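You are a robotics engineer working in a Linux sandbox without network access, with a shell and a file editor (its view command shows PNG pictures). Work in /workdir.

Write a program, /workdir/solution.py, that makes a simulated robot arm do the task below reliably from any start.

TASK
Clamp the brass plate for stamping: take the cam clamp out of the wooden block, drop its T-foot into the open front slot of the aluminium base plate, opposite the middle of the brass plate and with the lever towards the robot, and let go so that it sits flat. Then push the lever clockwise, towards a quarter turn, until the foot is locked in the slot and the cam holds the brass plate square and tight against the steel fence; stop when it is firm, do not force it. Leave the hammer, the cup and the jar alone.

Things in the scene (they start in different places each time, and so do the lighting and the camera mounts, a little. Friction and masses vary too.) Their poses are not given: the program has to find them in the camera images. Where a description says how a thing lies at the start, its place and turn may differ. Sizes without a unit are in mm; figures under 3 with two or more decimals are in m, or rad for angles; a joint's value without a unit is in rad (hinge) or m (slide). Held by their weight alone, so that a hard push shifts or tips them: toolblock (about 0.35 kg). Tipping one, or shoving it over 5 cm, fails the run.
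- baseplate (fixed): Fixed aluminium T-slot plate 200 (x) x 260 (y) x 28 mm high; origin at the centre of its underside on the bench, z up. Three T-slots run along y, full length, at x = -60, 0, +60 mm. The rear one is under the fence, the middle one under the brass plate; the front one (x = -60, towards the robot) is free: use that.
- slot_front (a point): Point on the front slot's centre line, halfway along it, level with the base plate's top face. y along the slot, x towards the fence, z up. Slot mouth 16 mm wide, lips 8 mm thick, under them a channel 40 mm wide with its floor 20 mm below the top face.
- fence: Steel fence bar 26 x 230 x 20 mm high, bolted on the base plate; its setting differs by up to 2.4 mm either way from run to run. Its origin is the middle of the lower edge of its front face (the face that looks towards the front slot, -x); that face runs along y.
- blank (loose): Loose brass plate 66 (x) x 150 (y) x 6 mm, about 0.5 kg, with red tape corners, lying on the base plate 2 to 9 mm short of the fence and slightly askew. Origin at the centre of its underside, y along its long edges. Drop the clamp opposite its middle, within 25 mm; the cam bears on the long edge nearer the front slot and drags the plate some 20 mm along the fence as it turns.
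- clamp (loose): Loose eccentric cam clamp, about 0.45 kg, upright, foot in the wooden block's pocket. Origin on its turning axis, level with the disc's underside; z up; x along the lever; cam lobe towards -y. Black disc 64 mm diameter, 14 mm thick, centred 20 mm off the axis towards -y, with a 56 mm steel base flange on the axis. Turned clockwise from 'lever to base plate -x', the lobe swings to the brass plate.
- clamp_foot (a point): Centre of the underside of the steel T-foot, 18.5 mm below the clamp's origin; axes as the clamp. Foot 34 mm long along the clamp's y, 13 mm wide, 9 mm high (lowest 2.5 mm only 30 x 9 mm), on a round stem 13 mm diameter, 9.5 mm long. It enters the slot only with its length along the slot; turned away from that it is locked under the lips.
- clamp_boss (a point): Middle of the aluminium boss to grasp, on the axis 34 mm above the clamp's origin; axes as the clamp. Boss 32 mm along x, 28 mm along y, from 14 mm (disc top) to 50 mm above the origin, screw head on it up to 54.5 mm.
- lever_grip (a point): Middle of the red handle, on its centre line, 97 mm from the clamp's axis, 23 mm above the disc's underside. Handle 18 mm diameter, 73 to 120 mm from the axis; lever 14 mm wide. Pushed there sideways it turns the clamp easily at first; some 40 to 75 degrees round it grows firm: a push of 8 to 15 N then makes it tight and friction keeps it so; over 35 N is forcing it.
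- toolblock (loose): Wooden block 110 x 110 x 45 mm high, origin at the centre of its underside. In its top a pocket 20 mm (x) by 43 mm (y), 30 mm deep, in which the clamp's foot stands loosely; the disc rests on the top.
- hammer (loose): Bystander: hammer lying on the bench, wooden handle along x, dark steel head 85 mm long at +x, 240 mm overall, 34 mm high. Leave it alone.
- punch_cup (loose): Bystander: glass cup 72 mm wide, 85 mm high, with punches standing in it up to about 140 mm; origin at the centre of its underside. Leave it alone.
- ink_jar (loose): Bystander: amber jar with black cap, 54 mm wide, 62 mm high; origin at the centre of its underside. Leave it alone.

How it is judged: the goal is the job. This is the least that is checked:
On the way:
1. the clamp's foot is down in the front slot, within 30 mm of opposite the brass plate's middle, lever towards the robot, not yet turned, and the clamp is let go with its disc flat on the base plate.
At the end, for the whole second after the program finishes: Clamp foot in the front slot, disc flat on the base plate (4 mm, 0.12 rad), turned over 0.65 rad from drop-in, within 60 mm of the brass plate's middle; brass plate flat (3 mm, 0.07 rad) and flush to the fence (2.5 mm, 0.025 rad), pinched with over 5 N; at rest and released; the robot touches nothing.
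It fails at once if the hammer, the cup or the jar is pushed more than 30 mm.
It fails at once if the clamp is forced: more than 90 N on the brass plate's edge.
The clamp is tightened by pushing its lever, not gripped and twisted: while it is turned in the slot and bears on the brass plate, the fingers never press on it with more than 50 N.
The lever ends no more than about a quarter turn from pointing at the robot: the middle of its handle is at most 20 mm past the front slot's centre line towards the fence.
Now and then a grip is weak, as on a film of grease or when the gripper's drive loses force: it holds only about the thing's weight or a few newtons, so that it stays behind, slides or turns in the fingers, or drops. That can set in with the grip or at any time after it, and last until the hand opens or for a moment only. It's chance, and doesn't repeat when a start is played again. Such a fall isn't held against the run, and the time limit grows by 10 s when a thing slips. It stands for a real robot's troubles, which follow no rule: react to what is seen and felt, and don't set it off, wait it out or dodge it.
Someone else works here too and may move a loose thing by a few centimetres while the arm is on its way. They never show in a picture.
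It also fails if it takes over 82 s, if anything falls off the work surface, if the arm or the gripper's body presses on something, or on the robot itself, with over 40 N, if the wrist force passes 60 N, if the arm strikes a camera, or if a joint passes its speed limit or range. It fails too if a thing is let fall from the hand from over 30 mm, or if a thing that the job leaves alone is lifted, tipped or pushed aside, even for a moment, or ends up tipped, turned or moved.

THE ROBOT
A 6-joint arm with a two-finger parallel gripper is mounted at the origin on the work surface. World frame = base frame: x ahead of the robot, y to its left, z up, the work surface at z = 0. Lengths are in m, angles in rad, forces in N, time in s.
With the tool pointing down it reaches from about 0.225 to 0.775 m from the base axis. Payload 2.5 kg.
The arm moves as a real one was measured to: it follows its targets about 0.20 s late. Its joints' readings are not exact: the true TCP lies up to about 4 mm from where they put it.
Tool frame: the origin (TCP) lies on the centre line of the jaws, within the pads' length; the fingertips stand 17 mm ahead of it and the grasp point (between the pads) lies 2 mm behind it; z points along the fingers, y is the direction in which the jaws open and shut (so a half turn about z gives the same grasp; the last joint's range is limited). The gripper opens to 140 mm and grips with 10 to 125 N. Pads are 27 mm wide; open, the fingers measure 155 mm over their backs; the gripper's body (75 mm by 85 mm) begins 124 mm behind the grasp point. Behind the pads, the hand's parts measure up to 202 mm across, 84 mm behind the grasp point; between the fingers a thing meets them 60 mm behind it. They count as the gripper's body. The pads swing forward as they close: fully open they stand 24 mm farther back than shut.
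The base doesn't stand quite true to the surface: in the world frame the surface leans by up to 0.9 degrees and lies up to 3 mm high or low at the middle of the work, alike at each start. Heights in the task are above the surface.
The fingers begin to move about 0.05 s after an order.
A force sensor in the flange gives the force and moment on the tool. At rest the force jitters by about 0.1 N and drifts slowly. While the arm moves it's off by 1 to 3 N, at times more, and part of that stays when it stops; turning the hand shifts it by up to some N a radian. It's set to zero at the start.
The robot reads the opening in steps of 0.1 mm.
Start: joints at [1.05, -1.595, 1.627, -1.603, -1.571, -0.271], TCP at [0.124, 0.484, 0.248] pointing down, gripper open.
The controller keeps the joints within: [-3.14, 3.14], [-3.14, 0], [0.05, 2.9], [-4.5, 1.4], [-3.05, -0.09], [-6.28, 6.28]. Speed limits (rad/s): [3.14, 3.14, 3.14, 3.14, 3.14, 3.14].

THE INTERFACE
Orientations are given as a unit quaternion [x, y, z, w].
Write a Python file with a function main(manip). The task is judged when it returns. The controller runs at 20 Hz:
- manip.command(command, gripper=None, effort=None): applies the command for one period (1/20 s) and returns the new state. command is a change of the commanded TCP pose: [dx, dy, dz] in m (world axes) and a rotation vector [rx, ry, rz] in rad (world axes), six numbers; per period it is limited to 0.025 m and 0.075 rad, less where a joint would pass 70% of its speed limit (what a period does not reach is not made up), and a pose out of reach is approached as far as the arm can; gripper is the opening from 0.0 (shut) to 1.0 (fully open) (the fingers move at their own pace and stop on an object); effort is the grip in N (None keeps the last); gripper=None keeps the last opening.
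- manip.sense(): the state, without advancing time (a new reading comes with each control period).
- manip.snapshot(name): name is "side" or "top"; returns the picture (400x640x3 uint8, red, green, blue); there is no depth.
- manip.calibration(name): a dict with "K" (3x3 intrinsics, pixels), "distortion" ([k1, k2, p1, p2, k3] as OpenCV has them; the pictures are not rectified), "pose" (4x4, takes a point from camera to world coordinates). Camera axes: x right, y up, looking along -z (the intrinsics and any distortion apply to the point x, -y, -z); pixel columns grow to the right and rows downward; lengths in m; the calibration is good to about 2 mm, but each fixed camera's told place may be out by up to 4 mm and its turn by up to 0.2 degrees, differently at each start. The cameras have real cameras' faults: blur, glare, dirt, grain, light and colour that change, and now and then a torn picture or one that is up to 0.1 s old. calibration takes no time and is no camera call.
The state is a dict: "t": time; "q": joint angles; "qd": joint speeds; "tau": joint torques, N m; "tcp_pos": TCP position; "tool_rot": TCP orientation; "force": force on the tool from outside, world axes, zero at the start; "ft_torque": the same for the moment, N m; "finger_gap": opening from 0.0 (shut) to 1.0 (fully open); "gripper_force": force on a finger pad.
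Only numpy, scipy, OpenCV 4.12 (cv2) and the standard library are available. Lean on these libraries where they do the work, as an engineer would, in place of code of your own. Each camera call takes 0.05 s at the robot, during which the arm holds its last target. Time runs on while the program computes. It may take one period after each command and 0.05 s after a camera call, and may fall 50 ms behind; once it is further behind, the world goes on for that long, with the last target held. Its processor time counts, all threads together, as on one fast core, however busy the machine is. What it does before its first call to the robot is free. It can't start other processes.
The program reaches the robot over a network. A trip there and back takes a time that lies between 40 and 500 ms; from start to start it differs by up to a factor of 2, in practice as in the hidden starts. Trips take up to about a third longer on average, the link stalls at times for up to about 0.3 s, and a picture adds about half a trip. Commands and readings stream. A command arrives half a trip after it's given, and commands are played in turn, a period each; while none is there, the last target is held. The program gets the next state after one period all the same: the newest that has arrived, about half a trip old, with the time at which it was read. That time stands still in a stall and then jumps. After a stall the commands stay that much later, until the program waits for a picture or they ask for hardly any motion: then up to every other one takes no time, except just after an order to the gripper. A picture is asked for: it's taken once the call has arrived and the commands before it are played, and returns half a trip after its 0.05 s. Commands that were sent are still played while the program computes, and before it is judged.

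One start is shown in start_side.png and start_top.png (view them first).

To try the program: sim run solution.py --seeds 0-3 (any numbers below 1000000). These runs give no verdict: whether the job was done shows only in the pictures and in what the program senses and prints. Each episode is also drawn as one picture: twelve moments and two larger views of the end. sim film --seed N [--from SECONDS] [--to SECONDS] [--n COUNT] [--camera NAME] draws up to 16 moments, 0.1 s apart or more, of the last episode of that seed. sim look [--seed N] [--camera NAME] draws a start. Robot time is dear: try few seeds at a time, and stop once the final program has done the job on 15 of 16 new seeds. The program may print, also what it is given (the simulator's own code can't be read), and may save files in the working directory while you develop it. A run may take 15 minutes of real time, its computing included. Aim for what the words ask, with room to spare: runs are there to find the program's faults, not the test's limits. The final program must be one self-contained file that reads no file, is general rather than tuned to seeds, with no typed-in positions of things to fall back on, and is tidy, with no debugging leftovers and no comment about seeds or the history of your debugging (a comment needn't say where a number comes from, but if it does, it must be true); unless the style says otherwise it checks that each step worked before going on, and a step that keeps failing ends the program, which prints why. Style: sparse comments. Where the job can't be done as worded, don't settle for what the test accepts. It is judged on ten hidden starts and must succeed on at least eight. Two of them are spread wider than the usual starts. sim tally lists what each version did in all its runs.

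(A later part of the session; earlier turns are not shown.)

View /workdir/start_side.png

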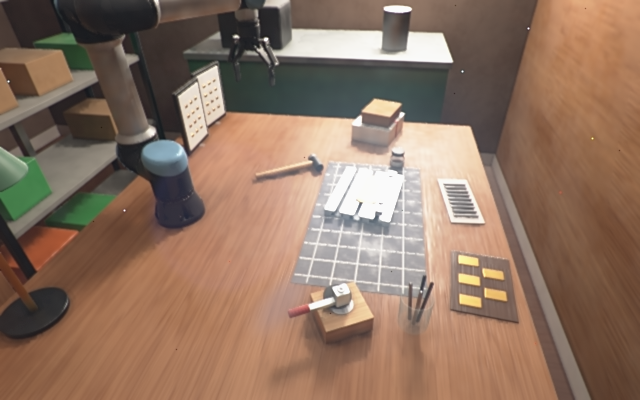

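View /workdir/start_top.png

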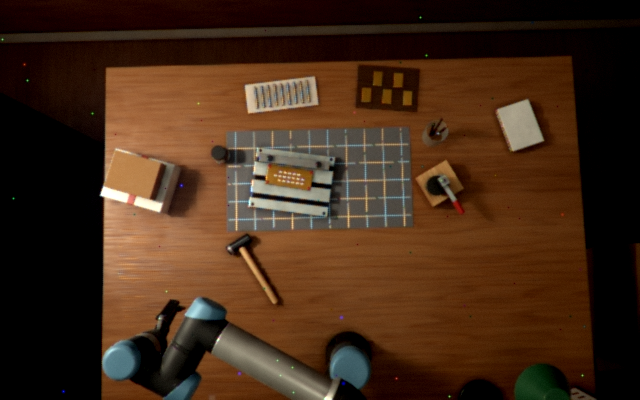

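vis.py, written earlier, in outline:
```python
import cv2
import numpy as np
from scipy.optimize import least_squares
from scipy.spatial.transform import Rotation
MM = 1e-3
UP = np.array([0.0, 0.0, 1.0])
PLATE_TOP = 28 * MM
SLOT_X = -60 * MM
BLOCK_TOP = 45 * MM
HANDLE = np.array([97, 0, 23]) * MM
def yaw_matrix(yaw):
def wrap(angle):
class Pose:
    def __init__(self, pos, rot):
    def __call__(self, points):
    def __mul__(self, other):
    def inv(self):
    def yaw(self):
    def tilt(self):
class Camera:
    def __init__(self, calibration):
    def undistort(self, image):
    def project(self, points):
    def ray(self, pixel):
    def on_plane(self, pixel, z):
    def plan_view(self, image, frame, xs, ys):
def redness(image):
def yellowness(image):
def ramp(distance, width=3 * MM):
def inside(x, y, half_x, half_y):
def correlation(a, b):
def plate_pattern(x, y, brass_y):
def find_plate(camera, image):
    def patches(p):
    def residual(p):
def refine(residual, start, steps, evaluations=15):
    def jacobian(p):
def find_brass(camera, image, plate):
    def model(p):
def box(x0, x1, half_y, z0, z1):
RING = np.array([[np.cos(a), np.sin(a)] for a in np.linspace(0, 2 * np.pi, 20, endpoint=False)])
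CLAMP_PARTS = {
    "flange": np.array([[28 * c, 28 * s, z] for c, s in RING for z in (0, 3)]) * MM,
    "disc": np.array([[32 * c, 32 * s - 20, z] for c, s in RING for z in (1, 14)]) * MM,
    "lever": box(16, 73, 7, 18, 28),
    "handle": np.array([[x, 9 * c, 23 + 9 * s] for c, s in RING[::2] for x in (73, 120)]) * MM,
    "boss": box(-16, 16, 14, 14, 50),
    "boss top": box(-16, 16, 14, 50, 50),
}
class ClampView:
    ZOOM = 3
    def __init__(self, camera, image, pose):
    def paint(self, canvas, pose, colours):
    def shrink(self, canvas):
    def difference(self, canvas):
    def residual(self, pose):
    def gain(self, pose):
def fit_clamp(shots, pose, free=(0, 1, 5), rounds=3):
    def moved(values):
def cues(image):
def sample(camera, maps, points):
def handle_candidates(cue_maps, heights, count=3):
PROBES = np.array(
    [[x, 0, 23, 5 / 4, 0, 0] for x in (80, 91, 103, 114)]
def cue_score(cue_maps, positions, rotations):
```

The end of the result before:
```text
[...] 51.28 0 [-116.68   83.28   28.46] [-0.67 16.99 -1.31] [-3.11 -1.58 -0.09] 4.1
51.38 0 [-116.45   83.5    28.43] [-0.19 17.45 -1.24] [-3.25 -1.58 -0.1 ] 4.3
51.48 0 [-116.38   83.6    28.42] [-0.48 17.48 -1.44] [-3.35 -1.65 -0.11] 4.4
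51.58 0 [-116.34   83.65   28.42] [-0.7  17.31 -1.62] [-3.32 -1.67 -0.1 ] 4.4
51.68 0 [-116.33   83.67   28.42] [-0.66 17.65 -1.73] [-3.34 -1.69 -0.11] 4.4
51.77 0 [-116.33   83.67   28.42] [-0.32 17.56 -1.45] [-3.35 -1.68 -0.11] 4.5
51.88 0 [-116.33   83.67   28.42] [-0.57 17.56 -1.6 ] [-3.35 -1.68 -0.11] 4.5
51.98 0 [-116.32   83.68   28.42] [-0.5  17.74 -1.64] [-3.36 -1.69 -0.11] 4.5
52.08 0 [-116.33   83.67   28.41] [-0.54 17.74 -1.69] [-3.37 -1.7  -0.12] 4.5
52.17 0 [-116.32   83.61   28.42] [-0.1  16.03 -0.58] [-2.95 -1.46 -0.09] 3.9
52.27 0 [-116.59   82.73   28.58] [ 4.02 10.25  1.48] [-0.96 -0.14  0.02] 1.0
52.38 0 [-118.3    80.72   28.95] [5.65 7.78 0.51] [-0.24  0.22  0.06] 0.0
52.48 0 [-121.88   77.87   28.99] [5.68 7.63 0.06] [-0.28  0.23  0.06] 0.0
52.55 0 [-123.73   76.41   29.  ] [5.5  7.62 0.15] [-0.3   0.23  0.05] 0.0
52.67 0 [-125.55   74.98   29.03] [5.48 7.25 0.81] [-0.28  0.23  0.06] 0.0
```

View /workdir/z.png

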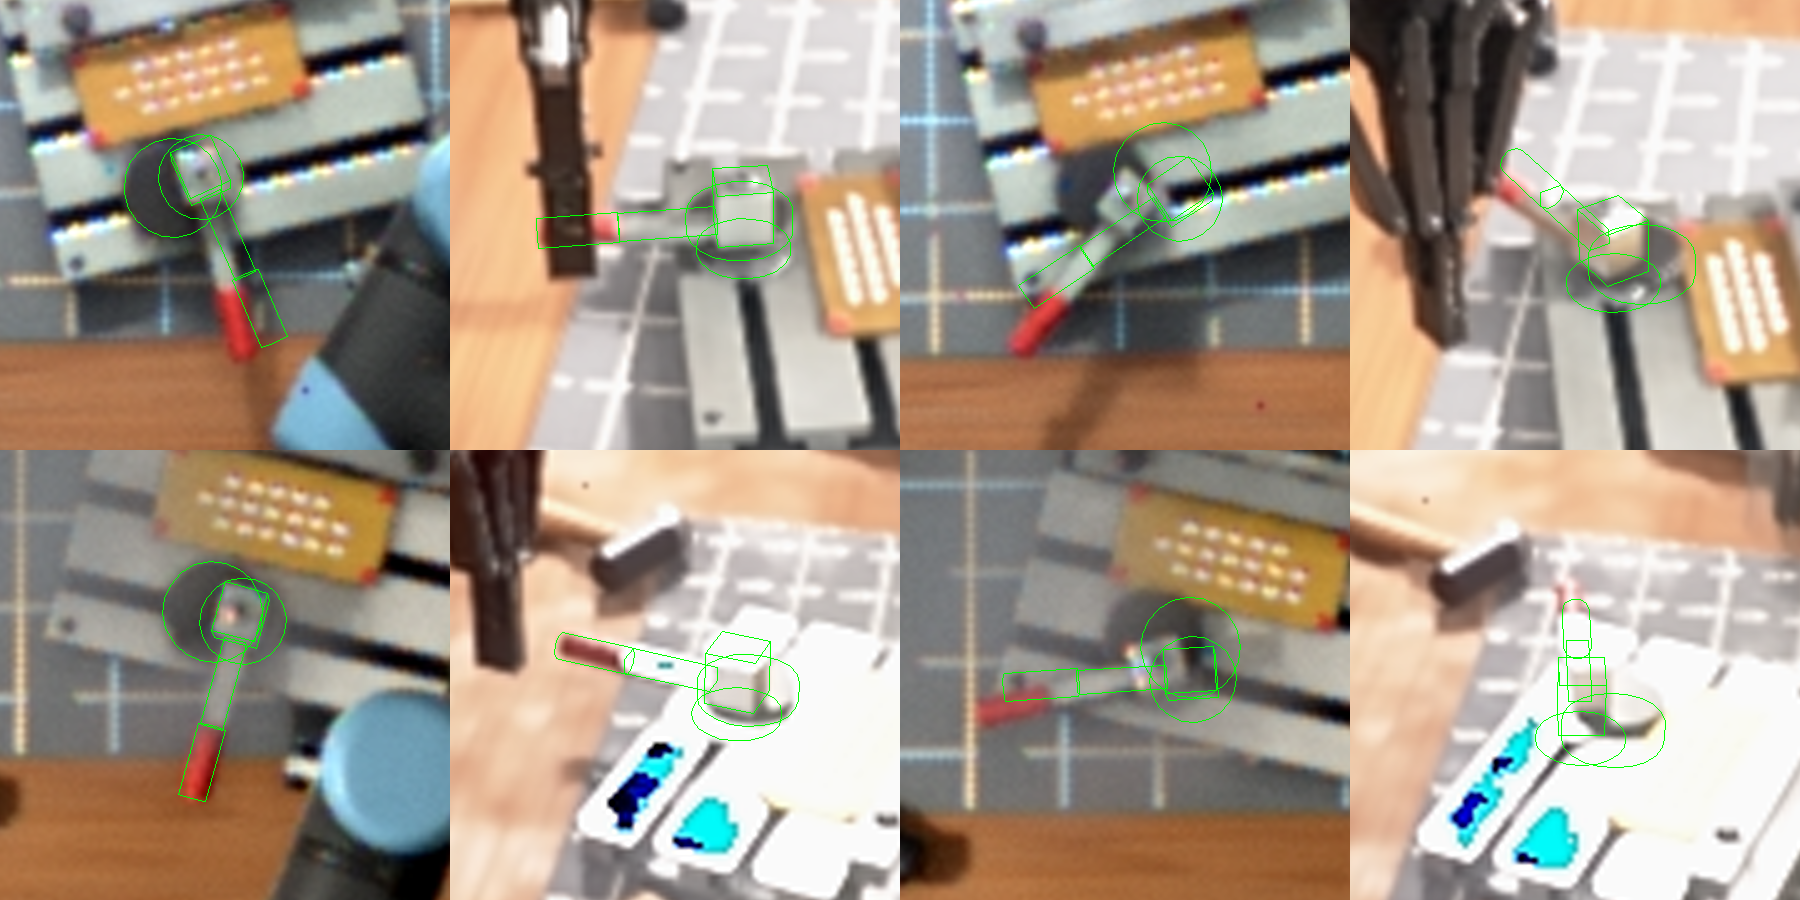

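```bash
cd /workdir; cat > exp2.py <<'E'

def main(m):
    a=Arm(m); cams={n:Camera(m.calibration(n)) for n in('top','side')}
    key=int(m.calibration('top')['pose'][0,3]*1e5); rng=np.random.default_rng(key)
    def look():
        r=[(c,c.undistort(m.snapshot(n)).astype(np.float32)) for n,c in cams.items()]
        a.pics.append((a.tag,[x[1].astype(np.uint8) for x in r])); return r
    sh=look(); P,_=find_plate(*sh[0]); B,_=find_brass(*sh[0],P)
    C=fit_clamp(sh,find_upright_clamp(sh,BLOCK_TOP)[0])
    a.step(gripper=.5,effort=80)
    R=down(C.yaw+np.pi)
    a.move(np.array([.45,.1,.25]),down(.4),v=.5); a.move(C.pos+UP*.1,R,v=.5); a.wait(.4)
    sh=look(); C2=fit_clamp(sh[1:],C); print('moved',C2.pos-C.pos)
    a.move(C.pos+UP*.038,v=.1); a.wait(.8,gripper=0)
    a.move(a.cmd.pos+UP*.031,v=.06); look(); y=B.pos[1]
    w=P([-.13,y-.2,0]);w[2]=a.cmd.pos[2]; e=P([-.084,y,0]);e[2]=w[2]
    mode=key%3; print('mode',mode)
    R=down(P.yaw)
    if mode==0: a.move(a.cmd.pos+(w-a.cmd.pos)*rng.uniform(.1,.5),v=.25); a.step(gripper=.3); a.move(w,R,v=.25)
    elif mode==1: a.move(w,R,v=.25); a.step(gripper=.3); a.move(e,v=.25)
    else: a.move(w,R,v=.25); a.move(e,v=.25); a.move(e-UP*.015); a.wait(.3); look(); a.wait(.5,gripper=.3)
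    a.move(a.cmd.pos+UP*.15); a.move(np.array([.33,.35,.26]),v=.5); a.wait(.4); look()
    pickle.dump(dict(log=a.log,pics=a.pics,cal={n:m.calibration(n) for n in cams}),open('/workdir/data/f_%d.pkl'%key,'wb'))
E
(cat vis.py; sed '/^def main/,$d' exp1.py; cat exp2.py) > e.py; sim run e.py --seeds 12-19 | grep -v drawn
cat > t4.py <<'E'
from vis import *
import vis,dbg,pickle,glob
o=[]
for f in sorted(glob.glob('data/f_*')):
    d=pickle.load(open(f,'rb'));cams=[Camera(d['cal'][n]) for n in('top','side')]
    sh=[(c,i.astype(np.float32)) for c,i in zip(cams,d['pics'][-1][1])]
    p=handle_candidates([(c,cues(i)) for c,i in sh],np.arange(0,.1,.007))[0];print(f,p)
    for c,im in sh:
        u,v=c.project(p).astype(int)
        o.append(cv2.warpAffine(im.astype(np.uint8)[...,::-1].copy(),np.float32([[4,0,(60-u)*4],[0,4,(60-v)*4]]),(480,480),flags=cv2.INTER_CUBIC))
cv2.imwrite('z.png',dbg.grid(o,4))
E
python3 t4.py
```

View /workdir/z.png

```text
seed 12: ran (16.41 s, 0.5 s of it while the program computed)
  peaks (forces smoothed over 0.04 s; joint_speed as a share of its limit): {'wrist_N': 17.35, 'joint_speed': 0.39}
  printed:
    moved [-0.0006049  -0.00056448  0.        ]
    mode 1
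seed 13: ran (15.59 s, 0.22 s of it while the program computed)
  peaks (forces smoothed over 0.04 s; joint_speed as a share of its limit): {'wrist_N': 25.16, 'joint_speed': 0.39}
  printed:
    moved [-2.90116654e-03  1.59863862e-03  6.93889390e-18]
    mode 2
seed 14: ran (13.6 s, 0.28 s of it while the program computed)
  peaks (forces smoothed over 0.04 s; joint_speed as a share of its limit): {'wrist_N': 22.48, 'joint_speed': 0.42}
  printed:
    moved [ 0.00098987 -0.00387039  0.        ]
    mode 0
seed 15: ran (15.5 s, 0.27 s of it while the program computed)
  peaks (forces smoothed over 0.04 s; joint_speed as a share of its limit): {'wrist_N': 22.65, 'joint_speed': 0.39}
  printed:
    moved [ 3.20855695e-05 -2.10048879e-03  0.00000000e+00]
    mode 1
seed 16: ran (15.8 s, 0.24 s of it while the program computed)
  peaks (forces smoothed over 0.04 s; joint_speed as a share of its limit): {'wrist_N': 16.58, 'joint_speed': 0.39}
  printed:
    moved [0.00034265 0.00072016 0.        ]
    mode 2
seed 17: ran (13.87 s, 0.29 s of it while the program computed)
  peaks (forces smoothed over 0.04 s; joint_speed as a share of its limit): {'wrist_N': 25.4, 'joint_speed': 0.39}
  printed:
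    moved [ 0.0026427  -0.00248568  0.        ]
    mode 1
seed 18: ran (14.93 s, 0.2 s of it while the program computed)
  peaks (forces smoothed over 0.04 s; joint_speed as a share of its limit): {'wrist_N': 23.31, 'joint_speed': 0.39}
  printed:
    moved [-0.00143849  0.00263729  0.        ]
    mode 2
seed 19: ran (16.14 s, 0.2 s of it while the program computed)
  peaks (forces smoothed over 0.04 s; joint_speed as a share of its limit): {'wrist_N': 16.74, 'joint_speed': 0.39}
  printed:
    moved [-5.56027030e-04 -1.89326933e-03 -6.93889390e-18]
    mode 2
8 run
data/f_29107.pkl [ 0.275 -0.005  0.021]
data/f_29711.pkl [0.285 0.145 0.021]
data/f_30485.pkl [0.32  0.415 0.   ]
data/f_30535.pkl [0.215 0.015 0.021]
data/f_31617.pkl [ 0.415 -0.21   0.014]
data/f_31730.pkl [0.475 0.175 0.021]
data/f_31907.pkl [0.315 0.165 0.028]
data/f_32386.pkl [ 0.36  -0.12   0.007]
```

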